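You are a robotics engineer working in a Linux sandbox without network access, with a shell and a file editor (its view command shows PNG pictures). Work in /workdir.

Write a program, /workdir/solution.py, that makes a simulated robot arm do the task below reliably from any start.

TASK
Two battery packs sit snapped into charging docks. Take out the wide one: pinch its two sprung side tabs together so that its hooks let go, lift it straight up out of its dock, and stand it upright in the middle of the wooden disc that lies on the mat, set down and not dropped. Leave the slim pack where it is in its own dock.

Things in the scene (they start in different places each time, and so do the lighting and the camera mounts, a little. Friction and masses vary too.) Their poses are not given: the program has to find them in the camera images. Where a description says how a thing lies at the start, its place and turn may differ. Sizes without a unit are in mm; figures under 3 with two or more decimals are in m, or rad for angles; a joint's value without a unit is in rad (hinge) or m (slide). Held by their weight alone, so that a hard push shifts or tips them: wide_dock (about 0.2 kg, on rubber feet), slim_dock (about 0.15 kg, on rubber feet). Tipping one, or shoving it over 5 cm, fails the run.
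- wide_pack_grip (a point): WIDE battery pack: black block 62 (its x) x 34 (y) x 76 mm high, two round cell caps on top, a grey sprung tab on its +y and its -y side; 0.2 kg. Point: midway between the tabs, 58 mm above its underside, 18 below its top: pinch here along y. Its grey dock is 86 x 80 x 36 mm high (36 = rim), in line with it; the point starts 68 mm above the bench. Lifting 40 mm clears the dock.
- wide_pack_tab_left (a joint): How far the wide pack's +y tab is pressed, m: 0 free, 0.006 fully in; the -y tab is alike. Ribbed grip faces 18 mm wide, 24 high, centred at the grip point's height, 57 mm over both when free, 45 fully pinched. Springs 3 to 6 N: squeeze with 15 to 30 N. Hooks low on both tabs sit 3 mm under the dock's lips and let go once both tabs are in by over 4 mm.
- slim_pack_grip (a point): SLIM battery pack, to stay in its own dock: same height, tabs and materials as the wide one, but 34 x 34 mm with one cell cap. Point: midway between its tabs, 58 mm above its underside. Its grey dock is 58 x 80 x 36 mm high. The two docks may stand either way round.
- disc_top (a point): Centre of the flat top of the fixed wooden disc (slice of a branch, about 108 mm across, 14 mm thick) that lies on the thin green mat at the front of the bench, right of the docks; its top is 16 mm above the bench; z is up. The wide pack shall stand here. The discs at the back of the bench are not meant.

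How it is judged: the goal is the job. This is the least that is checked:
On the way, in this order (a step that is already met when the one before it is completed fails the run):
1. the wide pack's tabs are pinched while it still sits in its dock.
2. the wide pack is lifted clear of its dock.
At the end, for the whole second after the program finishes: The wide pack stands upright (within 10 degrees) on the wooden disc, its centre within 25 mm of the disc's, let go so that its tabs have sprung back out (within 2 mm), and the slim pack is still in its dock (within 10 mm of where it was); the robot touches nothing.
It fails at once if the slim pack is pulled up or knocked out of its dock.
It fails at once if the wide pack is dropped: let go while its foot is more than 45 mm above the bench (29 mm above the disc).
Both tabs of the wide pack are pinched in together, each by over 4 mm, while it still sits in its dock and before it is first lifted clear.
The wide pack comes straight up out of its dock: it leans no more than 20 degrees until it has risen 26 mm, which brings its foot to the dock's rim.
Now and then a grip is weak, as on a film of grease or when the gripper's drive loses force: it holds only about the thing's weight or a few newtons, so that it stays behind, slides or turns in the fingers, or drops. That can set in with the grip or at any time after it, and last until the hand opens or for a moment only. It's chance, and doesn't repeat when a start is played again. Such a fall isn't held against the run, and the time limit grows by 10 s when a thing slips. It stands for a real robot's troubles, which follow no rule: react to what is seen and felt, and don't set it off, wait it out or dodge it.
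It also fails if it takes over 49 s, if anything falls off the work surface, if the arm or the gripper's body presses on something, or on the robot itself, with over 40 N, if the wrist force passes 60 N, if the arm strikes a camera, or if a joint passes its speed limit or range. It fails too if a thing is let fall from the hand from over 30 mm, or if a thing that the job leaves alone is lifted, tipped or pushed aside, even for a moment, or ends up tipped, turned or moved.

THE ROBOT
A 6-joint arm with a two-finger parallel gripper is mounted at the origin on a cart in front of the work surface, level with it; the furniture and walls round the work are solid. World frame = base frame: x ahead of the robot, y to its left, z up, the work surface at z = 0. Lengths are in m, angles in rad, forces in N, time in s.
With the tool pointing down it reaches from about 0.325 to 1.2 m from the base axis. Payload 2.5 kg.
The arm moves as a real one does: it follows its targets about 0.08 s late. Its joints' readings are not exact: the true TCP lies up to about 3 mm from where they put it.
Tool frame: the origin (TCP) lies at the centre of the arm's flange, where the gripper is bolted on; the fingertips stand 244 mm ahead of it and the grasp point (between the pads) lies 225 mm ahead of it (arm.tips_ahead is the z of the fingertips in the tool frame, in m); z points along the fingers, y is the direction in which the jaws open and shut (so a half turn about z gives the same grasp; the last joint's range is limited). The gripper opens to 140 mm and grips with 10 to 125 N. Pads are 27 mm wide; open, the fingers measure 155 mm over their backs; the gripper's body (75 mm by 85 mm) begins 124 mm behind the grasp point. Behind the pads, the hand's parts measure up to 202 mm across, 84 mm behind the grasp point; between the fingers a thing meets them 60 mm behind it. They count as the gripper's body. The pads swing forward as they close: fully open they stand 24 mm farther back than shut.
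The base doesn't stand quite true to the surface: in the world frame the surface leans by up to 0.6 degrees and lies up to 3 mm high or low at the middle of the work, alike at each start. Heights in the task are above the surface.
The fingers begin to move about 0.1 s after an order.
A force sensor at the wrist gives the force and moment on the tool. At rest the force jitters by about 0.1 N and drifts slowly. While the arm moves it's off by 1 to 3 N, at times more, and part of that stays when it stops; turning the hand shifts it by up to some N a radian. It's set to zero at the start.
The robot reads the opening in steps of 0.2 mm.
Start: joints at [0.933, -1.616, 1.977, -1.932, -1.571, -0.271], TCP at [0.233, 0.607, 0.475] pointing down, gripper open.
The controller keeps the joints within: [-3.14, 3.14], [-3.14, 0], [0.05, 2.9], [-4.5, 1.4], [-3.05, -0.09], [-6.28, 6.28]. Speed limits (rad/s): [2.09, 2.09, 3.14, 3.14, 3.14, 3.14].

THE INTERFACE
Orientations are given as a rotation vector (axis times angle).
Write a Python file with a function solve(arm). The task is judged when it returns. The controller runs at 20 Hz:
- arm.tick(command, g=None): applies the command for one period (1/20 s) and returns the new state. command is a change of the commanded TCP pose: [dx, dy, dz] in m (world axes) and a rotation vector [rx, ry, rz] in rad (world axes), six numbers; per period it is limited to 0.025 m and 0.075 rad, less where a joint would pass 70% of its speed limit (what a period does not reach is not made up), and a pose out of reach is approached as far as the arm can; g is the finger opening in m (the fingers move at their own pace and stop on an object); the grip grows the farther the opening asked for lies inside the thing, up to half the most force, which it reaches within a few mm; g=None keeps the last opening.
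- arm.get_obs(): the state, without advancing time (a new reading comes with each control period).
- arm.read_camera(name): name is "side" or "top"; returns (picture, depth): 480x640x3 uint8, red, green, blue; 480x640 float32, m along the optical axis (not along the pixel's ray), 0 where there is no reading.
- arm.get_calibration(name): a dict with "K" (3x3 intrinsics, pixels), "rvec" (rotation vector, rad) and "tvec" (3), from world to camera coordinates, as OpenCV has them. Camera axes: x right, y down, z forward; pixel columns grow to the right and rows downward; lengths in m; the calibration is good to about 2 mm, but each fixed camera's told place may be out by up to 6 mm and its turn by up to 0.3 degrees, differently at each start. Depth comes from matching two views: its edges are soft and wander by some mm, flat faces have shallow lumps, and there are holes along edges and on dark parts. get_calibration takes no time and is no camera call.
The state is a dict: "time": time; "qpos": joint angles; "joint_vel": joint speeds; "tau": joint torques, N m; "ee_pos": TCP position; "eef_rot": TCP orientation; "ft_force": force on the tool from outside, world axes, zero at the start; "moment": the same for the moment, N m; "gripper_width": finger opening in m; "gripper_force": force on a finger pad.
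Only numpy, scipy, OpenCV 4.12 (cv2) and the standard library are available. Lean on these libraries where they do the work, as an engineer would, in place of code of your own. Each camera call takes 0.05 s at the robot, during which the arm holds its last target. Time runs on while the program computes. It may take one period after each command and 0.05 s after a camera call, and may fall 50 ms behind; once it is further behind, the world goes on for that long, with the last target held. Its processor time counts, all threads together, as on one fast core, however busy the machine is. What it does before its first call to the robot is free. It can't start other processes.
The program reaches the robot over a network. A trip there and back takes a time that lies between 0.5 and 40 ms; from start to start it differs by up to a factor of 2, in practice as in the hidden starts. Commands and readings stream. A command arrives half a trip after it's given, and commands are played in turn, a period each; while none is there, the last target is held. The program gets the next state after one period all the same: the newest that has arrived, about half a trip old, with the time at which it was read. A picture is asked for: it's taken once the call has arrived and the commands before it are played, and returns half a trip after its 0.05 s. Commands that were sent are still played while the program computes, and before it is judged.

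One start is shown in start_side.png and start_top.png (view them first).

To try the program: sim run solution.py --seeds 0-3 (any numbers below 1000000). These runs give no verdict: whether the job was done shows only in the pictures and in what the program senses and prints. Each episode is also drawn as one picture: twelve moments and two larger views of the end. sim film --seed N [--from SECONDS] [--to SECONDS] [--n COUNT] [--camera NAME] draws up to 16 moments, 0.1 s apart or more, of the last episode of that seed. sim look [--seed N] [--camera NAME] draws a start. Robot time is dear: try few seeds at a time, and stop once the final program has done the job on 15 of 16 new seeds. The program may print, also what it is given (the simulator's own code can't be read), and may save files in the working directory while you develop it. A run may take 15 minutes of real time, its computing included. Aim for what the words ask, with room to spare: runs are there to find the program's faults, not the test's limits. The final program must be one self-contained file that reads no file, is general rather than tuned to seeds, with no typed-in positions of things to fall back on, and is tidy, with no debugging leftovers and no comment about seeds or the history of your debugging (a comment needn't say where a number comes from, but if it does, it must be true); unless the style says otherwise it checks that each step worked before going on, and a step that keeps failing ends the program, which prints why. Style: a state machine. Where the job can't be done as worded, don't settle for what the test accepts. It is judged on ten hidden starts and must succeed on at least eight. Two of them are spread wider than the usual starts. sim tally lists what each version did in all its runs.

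View /workdir/start_side.png

View /workdir/start_top.png

```bash
cd /workdir; ls -la; sim --help; sim run --help; python3 -c "import matplotlib; print(matplotlib.__version__)"; nproc
```

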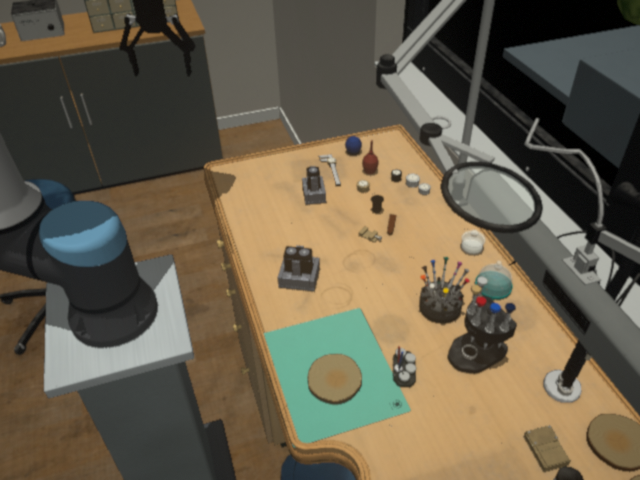

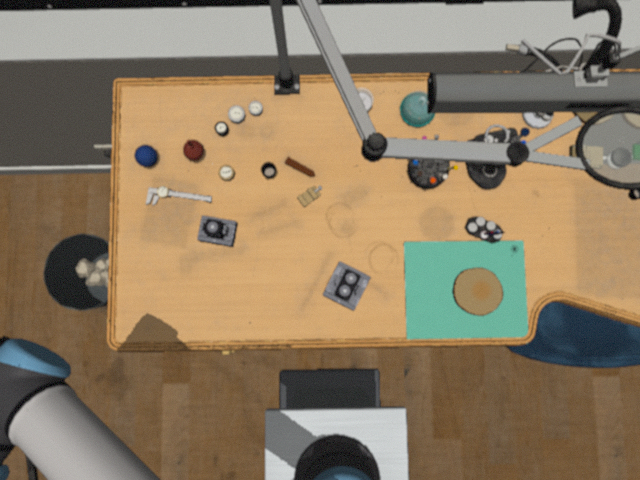

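```text
total 864
drwxr-xr-x  3 agent agent   4096 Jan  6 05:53 .
drwxr-xr-x 23 root  root    4096 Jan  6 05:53 ..
drwxr-xr-x  2 agent agent   4096 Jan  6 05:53 pics
-rw-r--r--  1 agent agent 362321 Jan  1  1970 start_side.png
-rw-r--r--  1 agent agent 506277 Jan  1  1970 start_top.png
usage: sim [-h] {run,look,film,tally} ...

positional arguments:
  {run,look,film,tally}

options:
  -h, --help            show this help message and exit
usage: sim run [-h] [--seeds SEEDS] [--film] program

positional arguments:
  program

options:
  -h, --help     show this help message and exit
  --seeds SEEDS
  --film
4
Traceback (most recent call last):
  File "<string>", line 1, in <module>
    import matplotlib; print(matplotlib.__version__)
    ^^^^^^^^^^^^^^^^^
ModuleNotFoundError: No module named 'matplotlib'
```

```bash
cd /workdir; mkdir -p data; cat > grab.py <<'E'
import numpy as np, pickle, time, os
def solve(arm):
    d={'obs':arm.get_obs()}
    for n in('top','side'):
        d[n]=[arm.read_camera(n) for _ in range(4)]
        d[n+'_cal']=arm.get_calibration(n)
    i=len(os.listdir('data'))
    pickle.dump(d,open(f'data/d{i}.pkl','wb'))
    print(i,d['obs'],d['top_cal'],d['side_cal'],arm.tips_ahead, arm.get_obs()['time'])
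E
sim run grab.py --seeds 0-5; ls data pics; sim look --help; sim film --help
```

```text
seed 0: ran (1.84 s)
  peaks (forces smoothed over 0.04 s; joint_speed as a share of its limit): {'wrist_N': 0.03, 'joint_speed': 0.0}
  printed:
    2 {'time': 0.0, 'qpos': array([ 0.9329967 , -1.61630166,  1.97740627, -1.93189875, -1.57080041,
           -0.27100858]), 'joint_vel': array([ 7.39911075e-04, -4.37624129e-04, -1.55480388e-03, -5.70429056e-04,
           -1.49381300e-03, -9.12615934e-05]), 'tau': array([ 7.54792801e-02, -4.10804048e+01, -4.45122136e+01, -4.29040634e+00,
           -2.60506229e-02,  2.01578269e-02]), 'ee_pos': array([0.2331182 , 0.60677003, 0.4751104 ]), 'eef_rot': array([ 2.58930690e+00,  1.77906307e+00, -1.17125008e-06]), 'ft_force': array([0., 0., 0.]), 'moment': array([-4.62620944e-05, -6.50922448e-04,  3.93749758e-04]), 'gripper_force': 0.0, 'gripper_width': 0.13992} {'K': array([[604.34808247,   0.        , 315.55597281],
           [  0.        , 604.34808247, 241.89245808],
           [  0.        ,   0.        ,   1.        ]]), 'rvec': array([ 2.16715356, -2.16212694,  0.10581238]), 'tvec': array([0.03534211, 0.52850266, 1.33726434])} {'K': array([[586.83868686,   0.        , 326.66929665],
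           [  0.        , 586.83868686, 238.11623961],
           [  0.        ,   0.        ,   1.        ]]), 'rvec': array([ 2.24783668, -0.40870538,  0.15876931]), 'tvec': array([-0.46807027,  0.18524141,  1.33043835])} 0.2439 0.5333
seed 1: ran (1.92 s)
  peaks (forces smoothed over 0.04 s; joint_speed as a share of its limit): {'wrist_N': 0.03, 'joint_speed': 0.0}
  printed:
    0 {'time': 0.0, 'qpos': array([ 0.93300071, -1.61629798,  1.97740067, -1.93190274, -1.57079928,
           -0.27099796]), 'joint_vel': array([-2.34014200e-04,  2.48925266e-04, -1.34708241e-03, -4.28908915e-05,
            1.21631703e-03,  1.13760845e-03]), 'tau': array([ 8.64350517e-02, -4.11466543e+01, -4.44872087e+01, -4.28290351e+00,
            2.97775510e-02,  4.69964711e-02]), 'ee_pos': array([0.23311764, 0.60677372, 0.47511224]), 'eef_rot': array([2.58931525e+00, 1.77905622e+00, 7.03615511e-06]), 'ft_force': array([0., 0., 0.]), 'moment': array([0.00754456, 0.00502942, 0.00284287]), 'gripper_force': 0.0, 'gripper_width': 0.13992} {'K': array([[604.34808247,   0.        , 315.55597281],
           [  0.        , 604.34808247, 241.89245808],
           [  0.        ,   0.        ,   1.        ]]), 'rvec': array([ 2.15827934, -2.20054926,  0.08414194]), 'tvec': array([0.02864019, 0.49428879, 1.34551467])} {'K': array([[586.83868686,   0.        , 326.66929665],
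           [  0.        , 586.83868686, 238.11623961],
           [  0.        ,   0.        ,   1.        ]]), 'rvec': array([ 2.28208475, -0.387887  ,  0.15663161]), 'tvec': array([-0.47748765,  0.15995205,  1.3464485 ])} 0.2439 0.6167
seed 2: ran (1.89 s)
  peaks (forces smoothed over 0.04 s; joint_speed as a share of its limit): {'wrist_N': 0.03, 'joint_speed': 0.0}
  printed:
    1 {'time': 0.0, 'qpos': array([ 0.93300612, -1.61629784,  1.97740325, -1.93189912, -1.57080364,
           -0.27099474]), 'joint_vel': array([-0.00040964, -0.00063039,  0.00075119,  0.00052387,  0.00053389,
           -0.00112685]), 'tau': array([ 7.56607739e-02, -4.11911879e+01, -4.45141880e+01, -4.29141350e+00,
           -2.14663809e-02, -3.64431666e-02]), 'ee_pos': array([0.23311406, 0.60677371, 0.47511003]), 'eef_rot': array([ 2.58930820e+00,  1.77905554e+00, -1.52699775e-07]), 'ft_force': array([0., 0., 0.]), 'moment': array([-0.00011582,  0.00109606,  0.00082653]), 'gripper_force': 0.0, 'gripper_width': 0.13992} {'K': array([[604.34808247,   0.        , 315.55597281],
           [  0.        , 604.34808247, 241.89245808],
           [  0.        ,   0.        ,   1.        ]]), 'rvec': array([ 2.13083833, -2.1958414 ,  0.09556387]), 'tvec': array([0.03976997, 0.5117028 , 1.36450856])} {'K': array([[586.83868686,   0.        , 326.66929665],
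           [  0.        , 586.83868686, 238.11623961],
           [  0.        ,   0.        ,   1.        ]]), 'rvec': array([ 2.24208995, -0.38796654,  0.15894807]), 'tvec': array([-0.4818085 ,  0.20986741,  1.33867402])} 0.2439 0.5833
seed 3: ran (1.92 s)
  peaks (forces smoothed over 0.04 s; joint_speed as a share of its limit): {'wrist_N': 0.03, 'joint_speed': 0.0}
  printed:
    3 {'time': 0.0, 'qpos': array([ 0.93300222, -1.61629856,  1.97739924, -1.93189958, -1.57079387,
           -0.27100008]), 'joint_vel': array([-6.41581772e-04,  7.04338832e-04,  9.70941472e-06,  8.04221511e-04,
           -5.97708826e-04, -7.96111537e-04]), 'tau': array([ 3.33759537e-02, -4.12660088e+01, -4.45255698e+01, -4.23473334e+00,
            2.37417702e-03, -7.29588610e-03]), 'ee_pos': array([0.23311617, 0.60677437, 0.47511316]), 'eef_rot': array([-2.58931072e+00, -1.77906002e+00, -2.56613262e-06]), 'ft_force': array([0., 0., 0.]), 'moment': array([-0.00593941,  0.00093028,  0.00452777]), 'gripper_force': 0.0, 'gripper_width': 0.13992} {'K': array([[604.34808247,   0.        , 315.55597281],
           [  0.        , 604.34808247, 241.89245808],
           [  0.        ,   0.        ,   1.        ]]), 'rvec': array([ 2.15712363, -2.18535879,  0.08234446]), 'tvec': array([0.03023185, 0.50822785, 1.36505334])} {'K': array([[586.83868686,   0.        , 326.66929665],
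           [  0.        , 586.83868686, 238.11623961],
           [  0.        ,   0.        ,   1.        ]]), 'rvec': array([ 2.2637418 , -0.35617413,  0.19108566]), 'tvec': array([-0.48544578,  0.16474276,  1.34011695])} 0.2439 0.6083
seed 4: ran (1.87 s)
  peaks (forces smoothed over 0.04 s; joint_speed as a share of its limit): {'wrist_N': 0.03, 'joint_speed': 0.0}
  printed:
    5 {'time': 0.0, 'qpos': array([ 0.93300166, -1.61629781,  1.97740212, -1.93189636, -1.57079844,
           -0.27100035]), 'joint_vel': array([-0.00011828,  0.00033416, -0.00054501, -0.00061293, -0.00096952,
            0.00024375]), 'tau': array([ 6.68500070e-02, -4.12303871e+01, -4.45257961e+01, -4.27137858e+00,
           -6.66483992e-02, -2.76973168e-02]), 'ee_pos': array([0.2331163 , 0.60677307, 0.47511042]), 'eef_rot': array([ 2.58931079e+00,  1.77905951e+00, -5.27615707e-06]), 'ft_force': array([0., 0., 0.]), 'moment': array([ 0.00105361, -0.00197059,  0.00922141]), 'gripper_force': 0.0, 'gripper_width': 0.13992} {'K': array([[604.34808247,   0.        , 315.55597281],
           [  0.        , 604.34808247, 241.89245808],
           [  0.        ,   0.        ,   1.        ]]), 'rvec': array([ 2.13010169, -2.2015792 ,  0.11383802]), 'tvec': array([0.03184643, 0.53143354, 1.32828186])} {'K': array([[586.83868686,   0.        , 326.66929665],
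           [  0.        , 586.83868686, 238.11623961],
           [  0.        ,   0.        ,   1.        ]]), 'rvec': array([ 2.26649109, -0.37236341,  0.18677755]), 'tvec': array([-0.49069132,  0.17676103,  1.33770315])} 0.2439 0.5667
seed 5: ran (1.94 s)
  peaks (forces smoothed over 0.04 s; joint_speed as a share of its limit): {'wrist_N': 0.03, 'joint_speed': 0.0}
  printed:
    4 {'time': 0.0, 'qpos': array([ 0.93300253, -1.61630206,  1.97740107, -1.9319057 , -1.57079768,
           -0.27100539]), 'joint_vel': array([ 0.00041834,  0.00148703, -0.00083104, -0.0012413 ,  0.00011458,
           -0.00011341]), 'tau': array([ 7.18473120e-02, -4.13229825e+01, -4.45763991e+01, -4.24809279e+00,
           -8.02081126e-02,  2.34700995e-02]), 'ee_pos': array([0.23311581, 0.60677346, 0.47511489]), 'eef_rot': array([-2.58930660e+00, -1.77906790e+00, -1.60816139e-05]), 'ft_force': array([0., 0., 0.]), 'moment': array([-0.0088746 , -0.0031213 , -0.00075713]), 'gripper_force': 0.0, 'gripper_width': 0.13992} {'K': array([[604.34808247,   0.        , 315.55597281],
           [  0.        , 604.34808247, 241.89245808],
           [  0.        ,   0.        ,   1.        ]]), 'rvec': array([ 2.13918784, -2.18279465,  0.11547605]), 'tvec': array([0.03121936, 0.51743558, 1.35771549])} {'K': array([[586.83868686,   0.        , 326.66929665],
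           [  0.        , 586.83868686, 238.11623961],
           [  0.        ,   0.        ,   1.        ]]), 'rvec': array([ 2.2498416 , -0.36363345,  0.14350629]), 'tvec': array([-0.46606386,  0.18807341,  1.3450903 ])} 0.2439 0.625
6 run
data:
d0.pkl
d1.pkl
d2.pkl
d3.pkl
d4.pkl
d5.pkl

pics:
usage: sim look [-h] [--seed SEED] [--camera CAMERA]

options:
  -h, --help       show this help message and exit
  --seed SEED
  --camera CAMERA
usage: sim film [-h] [--seed SEED] [--from START] [--to STOP] [--n N]
                [--camera CAMERA]

options:
  -h, --help       show this help message and exit
  --seed SEED
  --from START
  --to STOP
  --n N
  --camera CAMERA
```

```bash
cd /workdir; cat > v.py <<'E'
import numpy as np,pickle,cv2
def cloud(depth,cal):
    K=cal['K'];R=cv2.Rodrigues(cal['rvec'])[0]
    v,u=np.mgrid[:480,:640]
    P=np.stack([(u-K[0,2])/K[0,0]*depth,(v-K[1,2])/K[1,1]*depth,depth],-1)
    return (P-cal['tvec'])@R
if __name__=='__main__':
  for cam,sl in(('top',np.s_[130:370,100:580]),('side',np.s_[130:450,190:510])):
    rows=[]
    for i in range(6):
        d=pickle.load(open(f'data/d{i}.pkl','rb'))
        im,dep=d[cam][0]
        R=cv2.Rodrigues(d[cam+'_cal']['rvec'])[0];print(-R.T@d[cam+'_cal']['tvec'])
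        P=cloud(dep,d[cam+'_cal'])
        h=cv2.applyColorMap(np.clip((P[...,2]+.01)/.11*255,0,255).astype('u1'),cv2.COLORMAP_TURBO);h[dep==0]=0
        rows.append(np.hstack([im[...,::-1][sl],h[sl]]))
    cv2.imwrite(f'pics/{cam}.png',np.hstack([np.vstack(rows[:3]),np.vstack(rows[3:])]))
E
python3 v.py
```

View /workdir/pics/top.png

View /workdir/pics/side.png

```text
[0.38602232 0.01664926 1.3806741 ]
[0.37229006 0.00888404 1.40947728]
[0.38624543 0.02730206 1.38524695]
[0.38754111 0.00850034 1.40439302]
[0.36262766 0.01481854 1.4072623 ]
[0.38821289 0.01488444 1.37725731]
[ 0.17258289 -0.99828073  1.01987912]
[ 0.17766268 -1.0032922   1.01492493]
[ 0.15500396 -1.00307851  0.99663315]
[ 0.15461577 -1.00572126  1.01159771]
[ 0.18354078 -1.00835654  1.00567635]
[ 0.16159994 -0.99701506  1.02045019]
```

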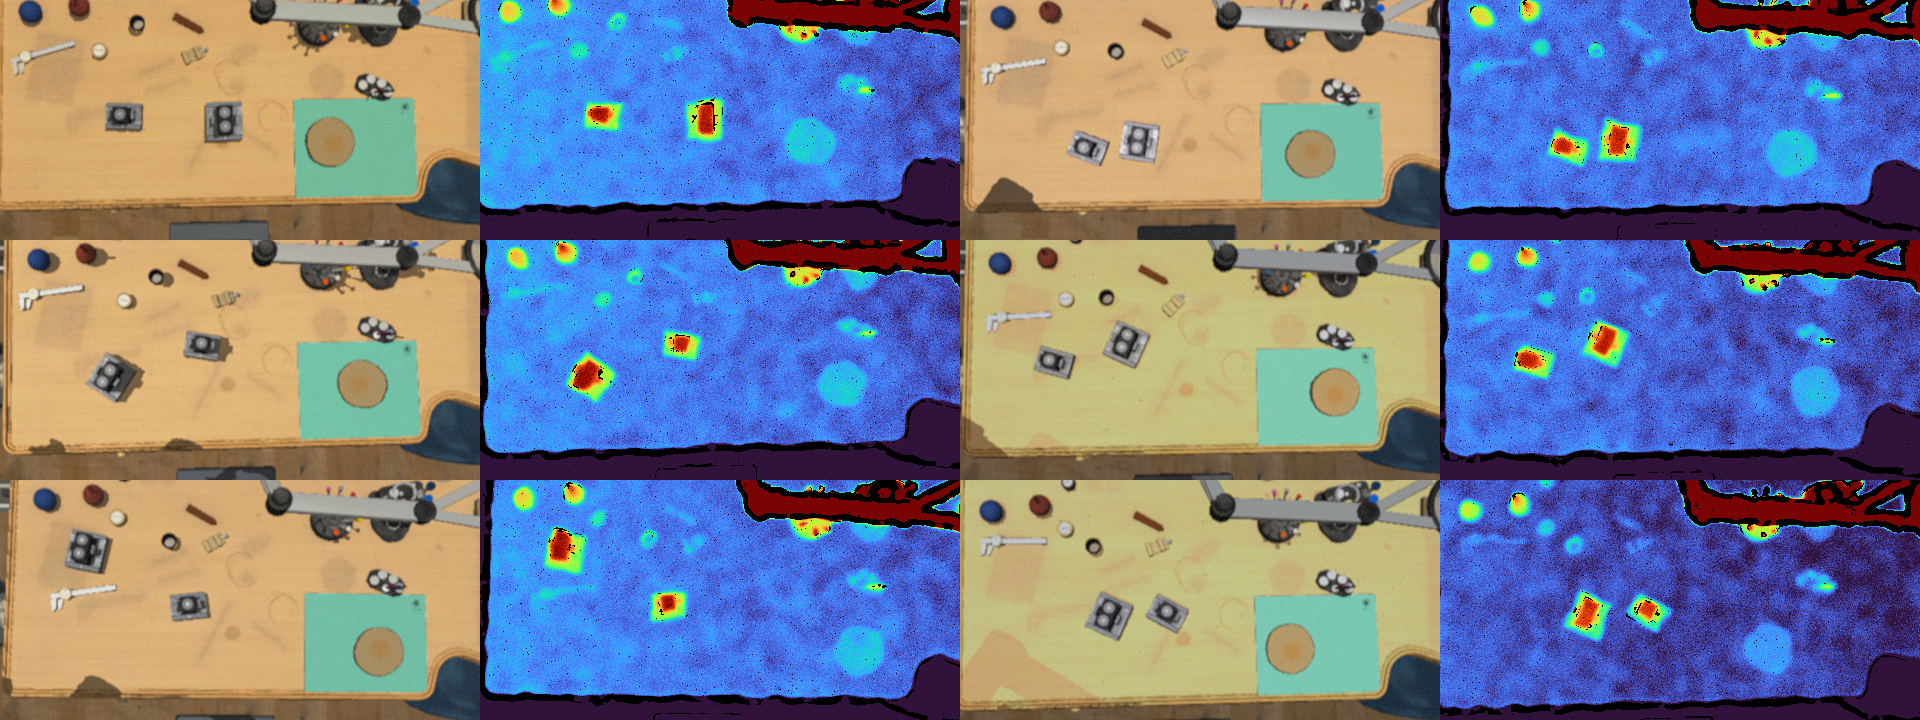

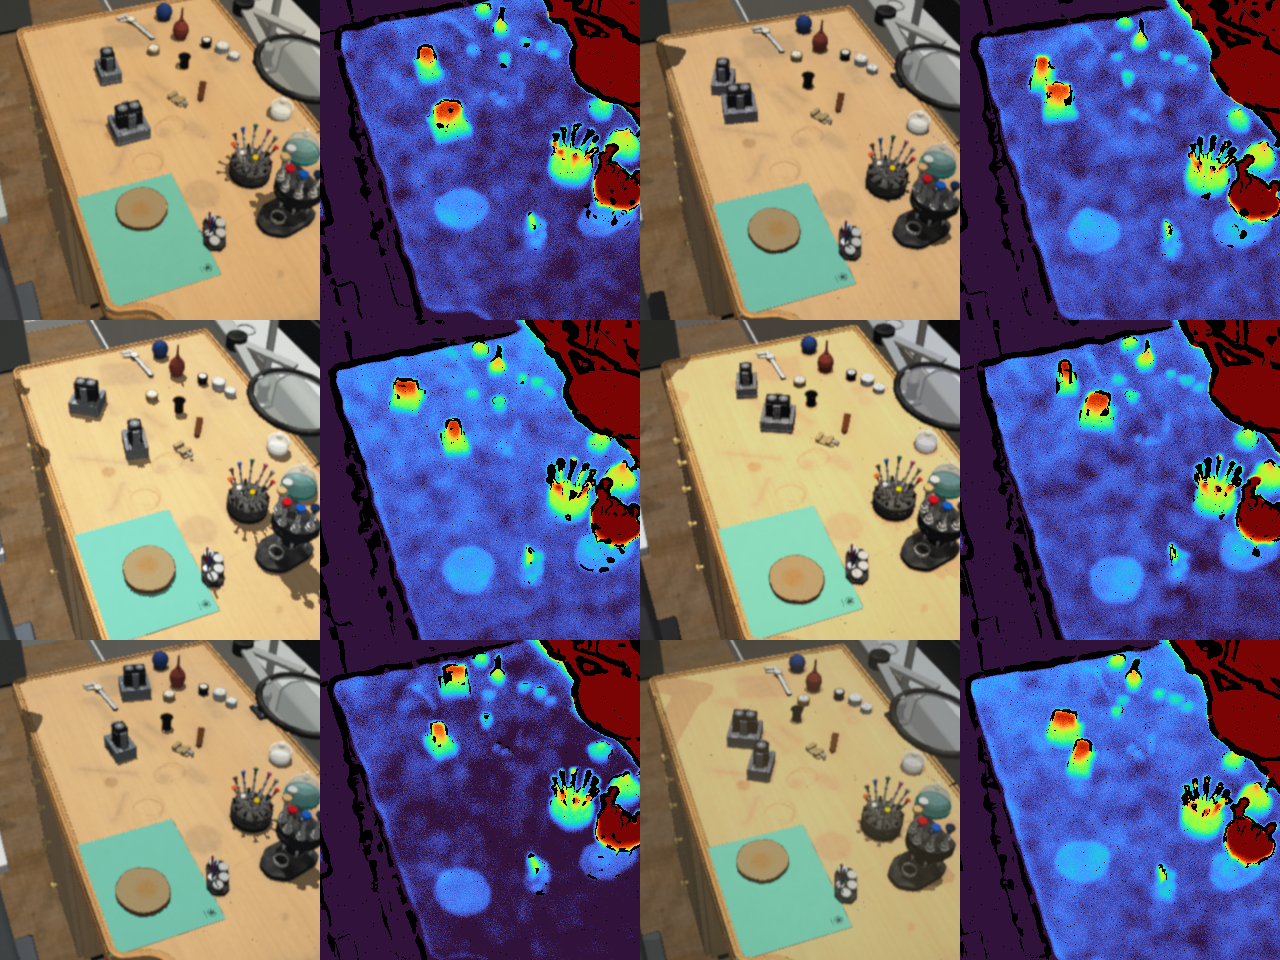

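```bash
cd /workdir; cat > z.py <<'E'
from v import *
from scipy import ndimage as ni
rows=[]
for i in range(6):
    d=pickle.load(open(f'data/d{i}.pkl','rb'))
    P=cloud(d['top'][0][1],d['top_cal'])
    m=(P[...,2]>.05)&(P[...,2]<.11)&(P[...,0]>.3)&(P[...,0]<.75)&(P[...,1]>-.1)&(P[...,1]<.5)
    L,n=ni.label(m);s=ni.sum(m,L,range(1,n+1));o=np.argsort(-s)[:2]+1
    row=[]
    for k in o:
      c=P[L==k].mean(0);c[2]=.045;print(i,c,s[k-1],np.percentile(P[L==k][:,2],90))
      for cam in('top','side'):
        cal=d[cam+'_cal'];uv=cv2.projectPoints(c[None],cal['rvec'],cal['tvec'],cal['K'],None)[0].ravel().astype(int)
        im=np.mean([x[0] for x in d[cam]],0)[uv[1]-34:uv[1]+34,uv[0]-34:uv[0]+34,::-1]
        row.append(cv2.resize((255*(im/255)**.7).astype('u1'),None,fx=5,fy=5,interpolation=cv2.INTER_CUBIC))
    rows.append(np.hstack(row))
    print(np.std([x[0].astype(float) for x in d['top']],0).mean(), np.median(np.std([x[1] for x in d['top']],0)))
cv2.imwrite('pics/z.png',np.vstack(rows))
E
python3 z.py
```

View /workdir/pics/z.png

```text
0 [4.71494009e-01 1.52216107e-04 4.50000000e-02] 521.0 0.09436639368364468
0 [0.48892779 0.2248161  0.045     ] 427.0 0.09477110008302181
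1.971948448715836 0.0030998914
1 [0.46240356 0.26617515 0.045     ] 733.0 0.09755317226473129
1 [0.52799346 0.05594845 0.045     ] 373.0 0.09156362550059842
1.9578808089633124 0.0031638844
2 [0.62065876 0.33213141 0.045     ] 679.0 0.09728312015174674
2 [0.50000533 0.0973077  0.045     ] 417.0 0.09486786471846492
1.9216626536577703 0.0030798684
3 [0.44316257 0.10876246 0.045     ] 637.0 0.09041467325643386
3 [0.43055694 0.22459678 0.045     ] 391.0 0.09057497146277835
1.9385614647015983 0.0031812035
4 [0.54123827 0.13427342 0.045     ] 662.0 0.09202118485117386
4 [0.50073502 0.29937218 0.045     ] 448.0 0.09146767895009719
2.081754852165634 0.0031734814
5 [0.48550801 0.16544064 0.045     ] 576.0 0.08753533186539428
5 [0.48994272 0.03480826 0.045     ] 298.0 0.08663957789737645
2.082778278880482 0.0030700539
```

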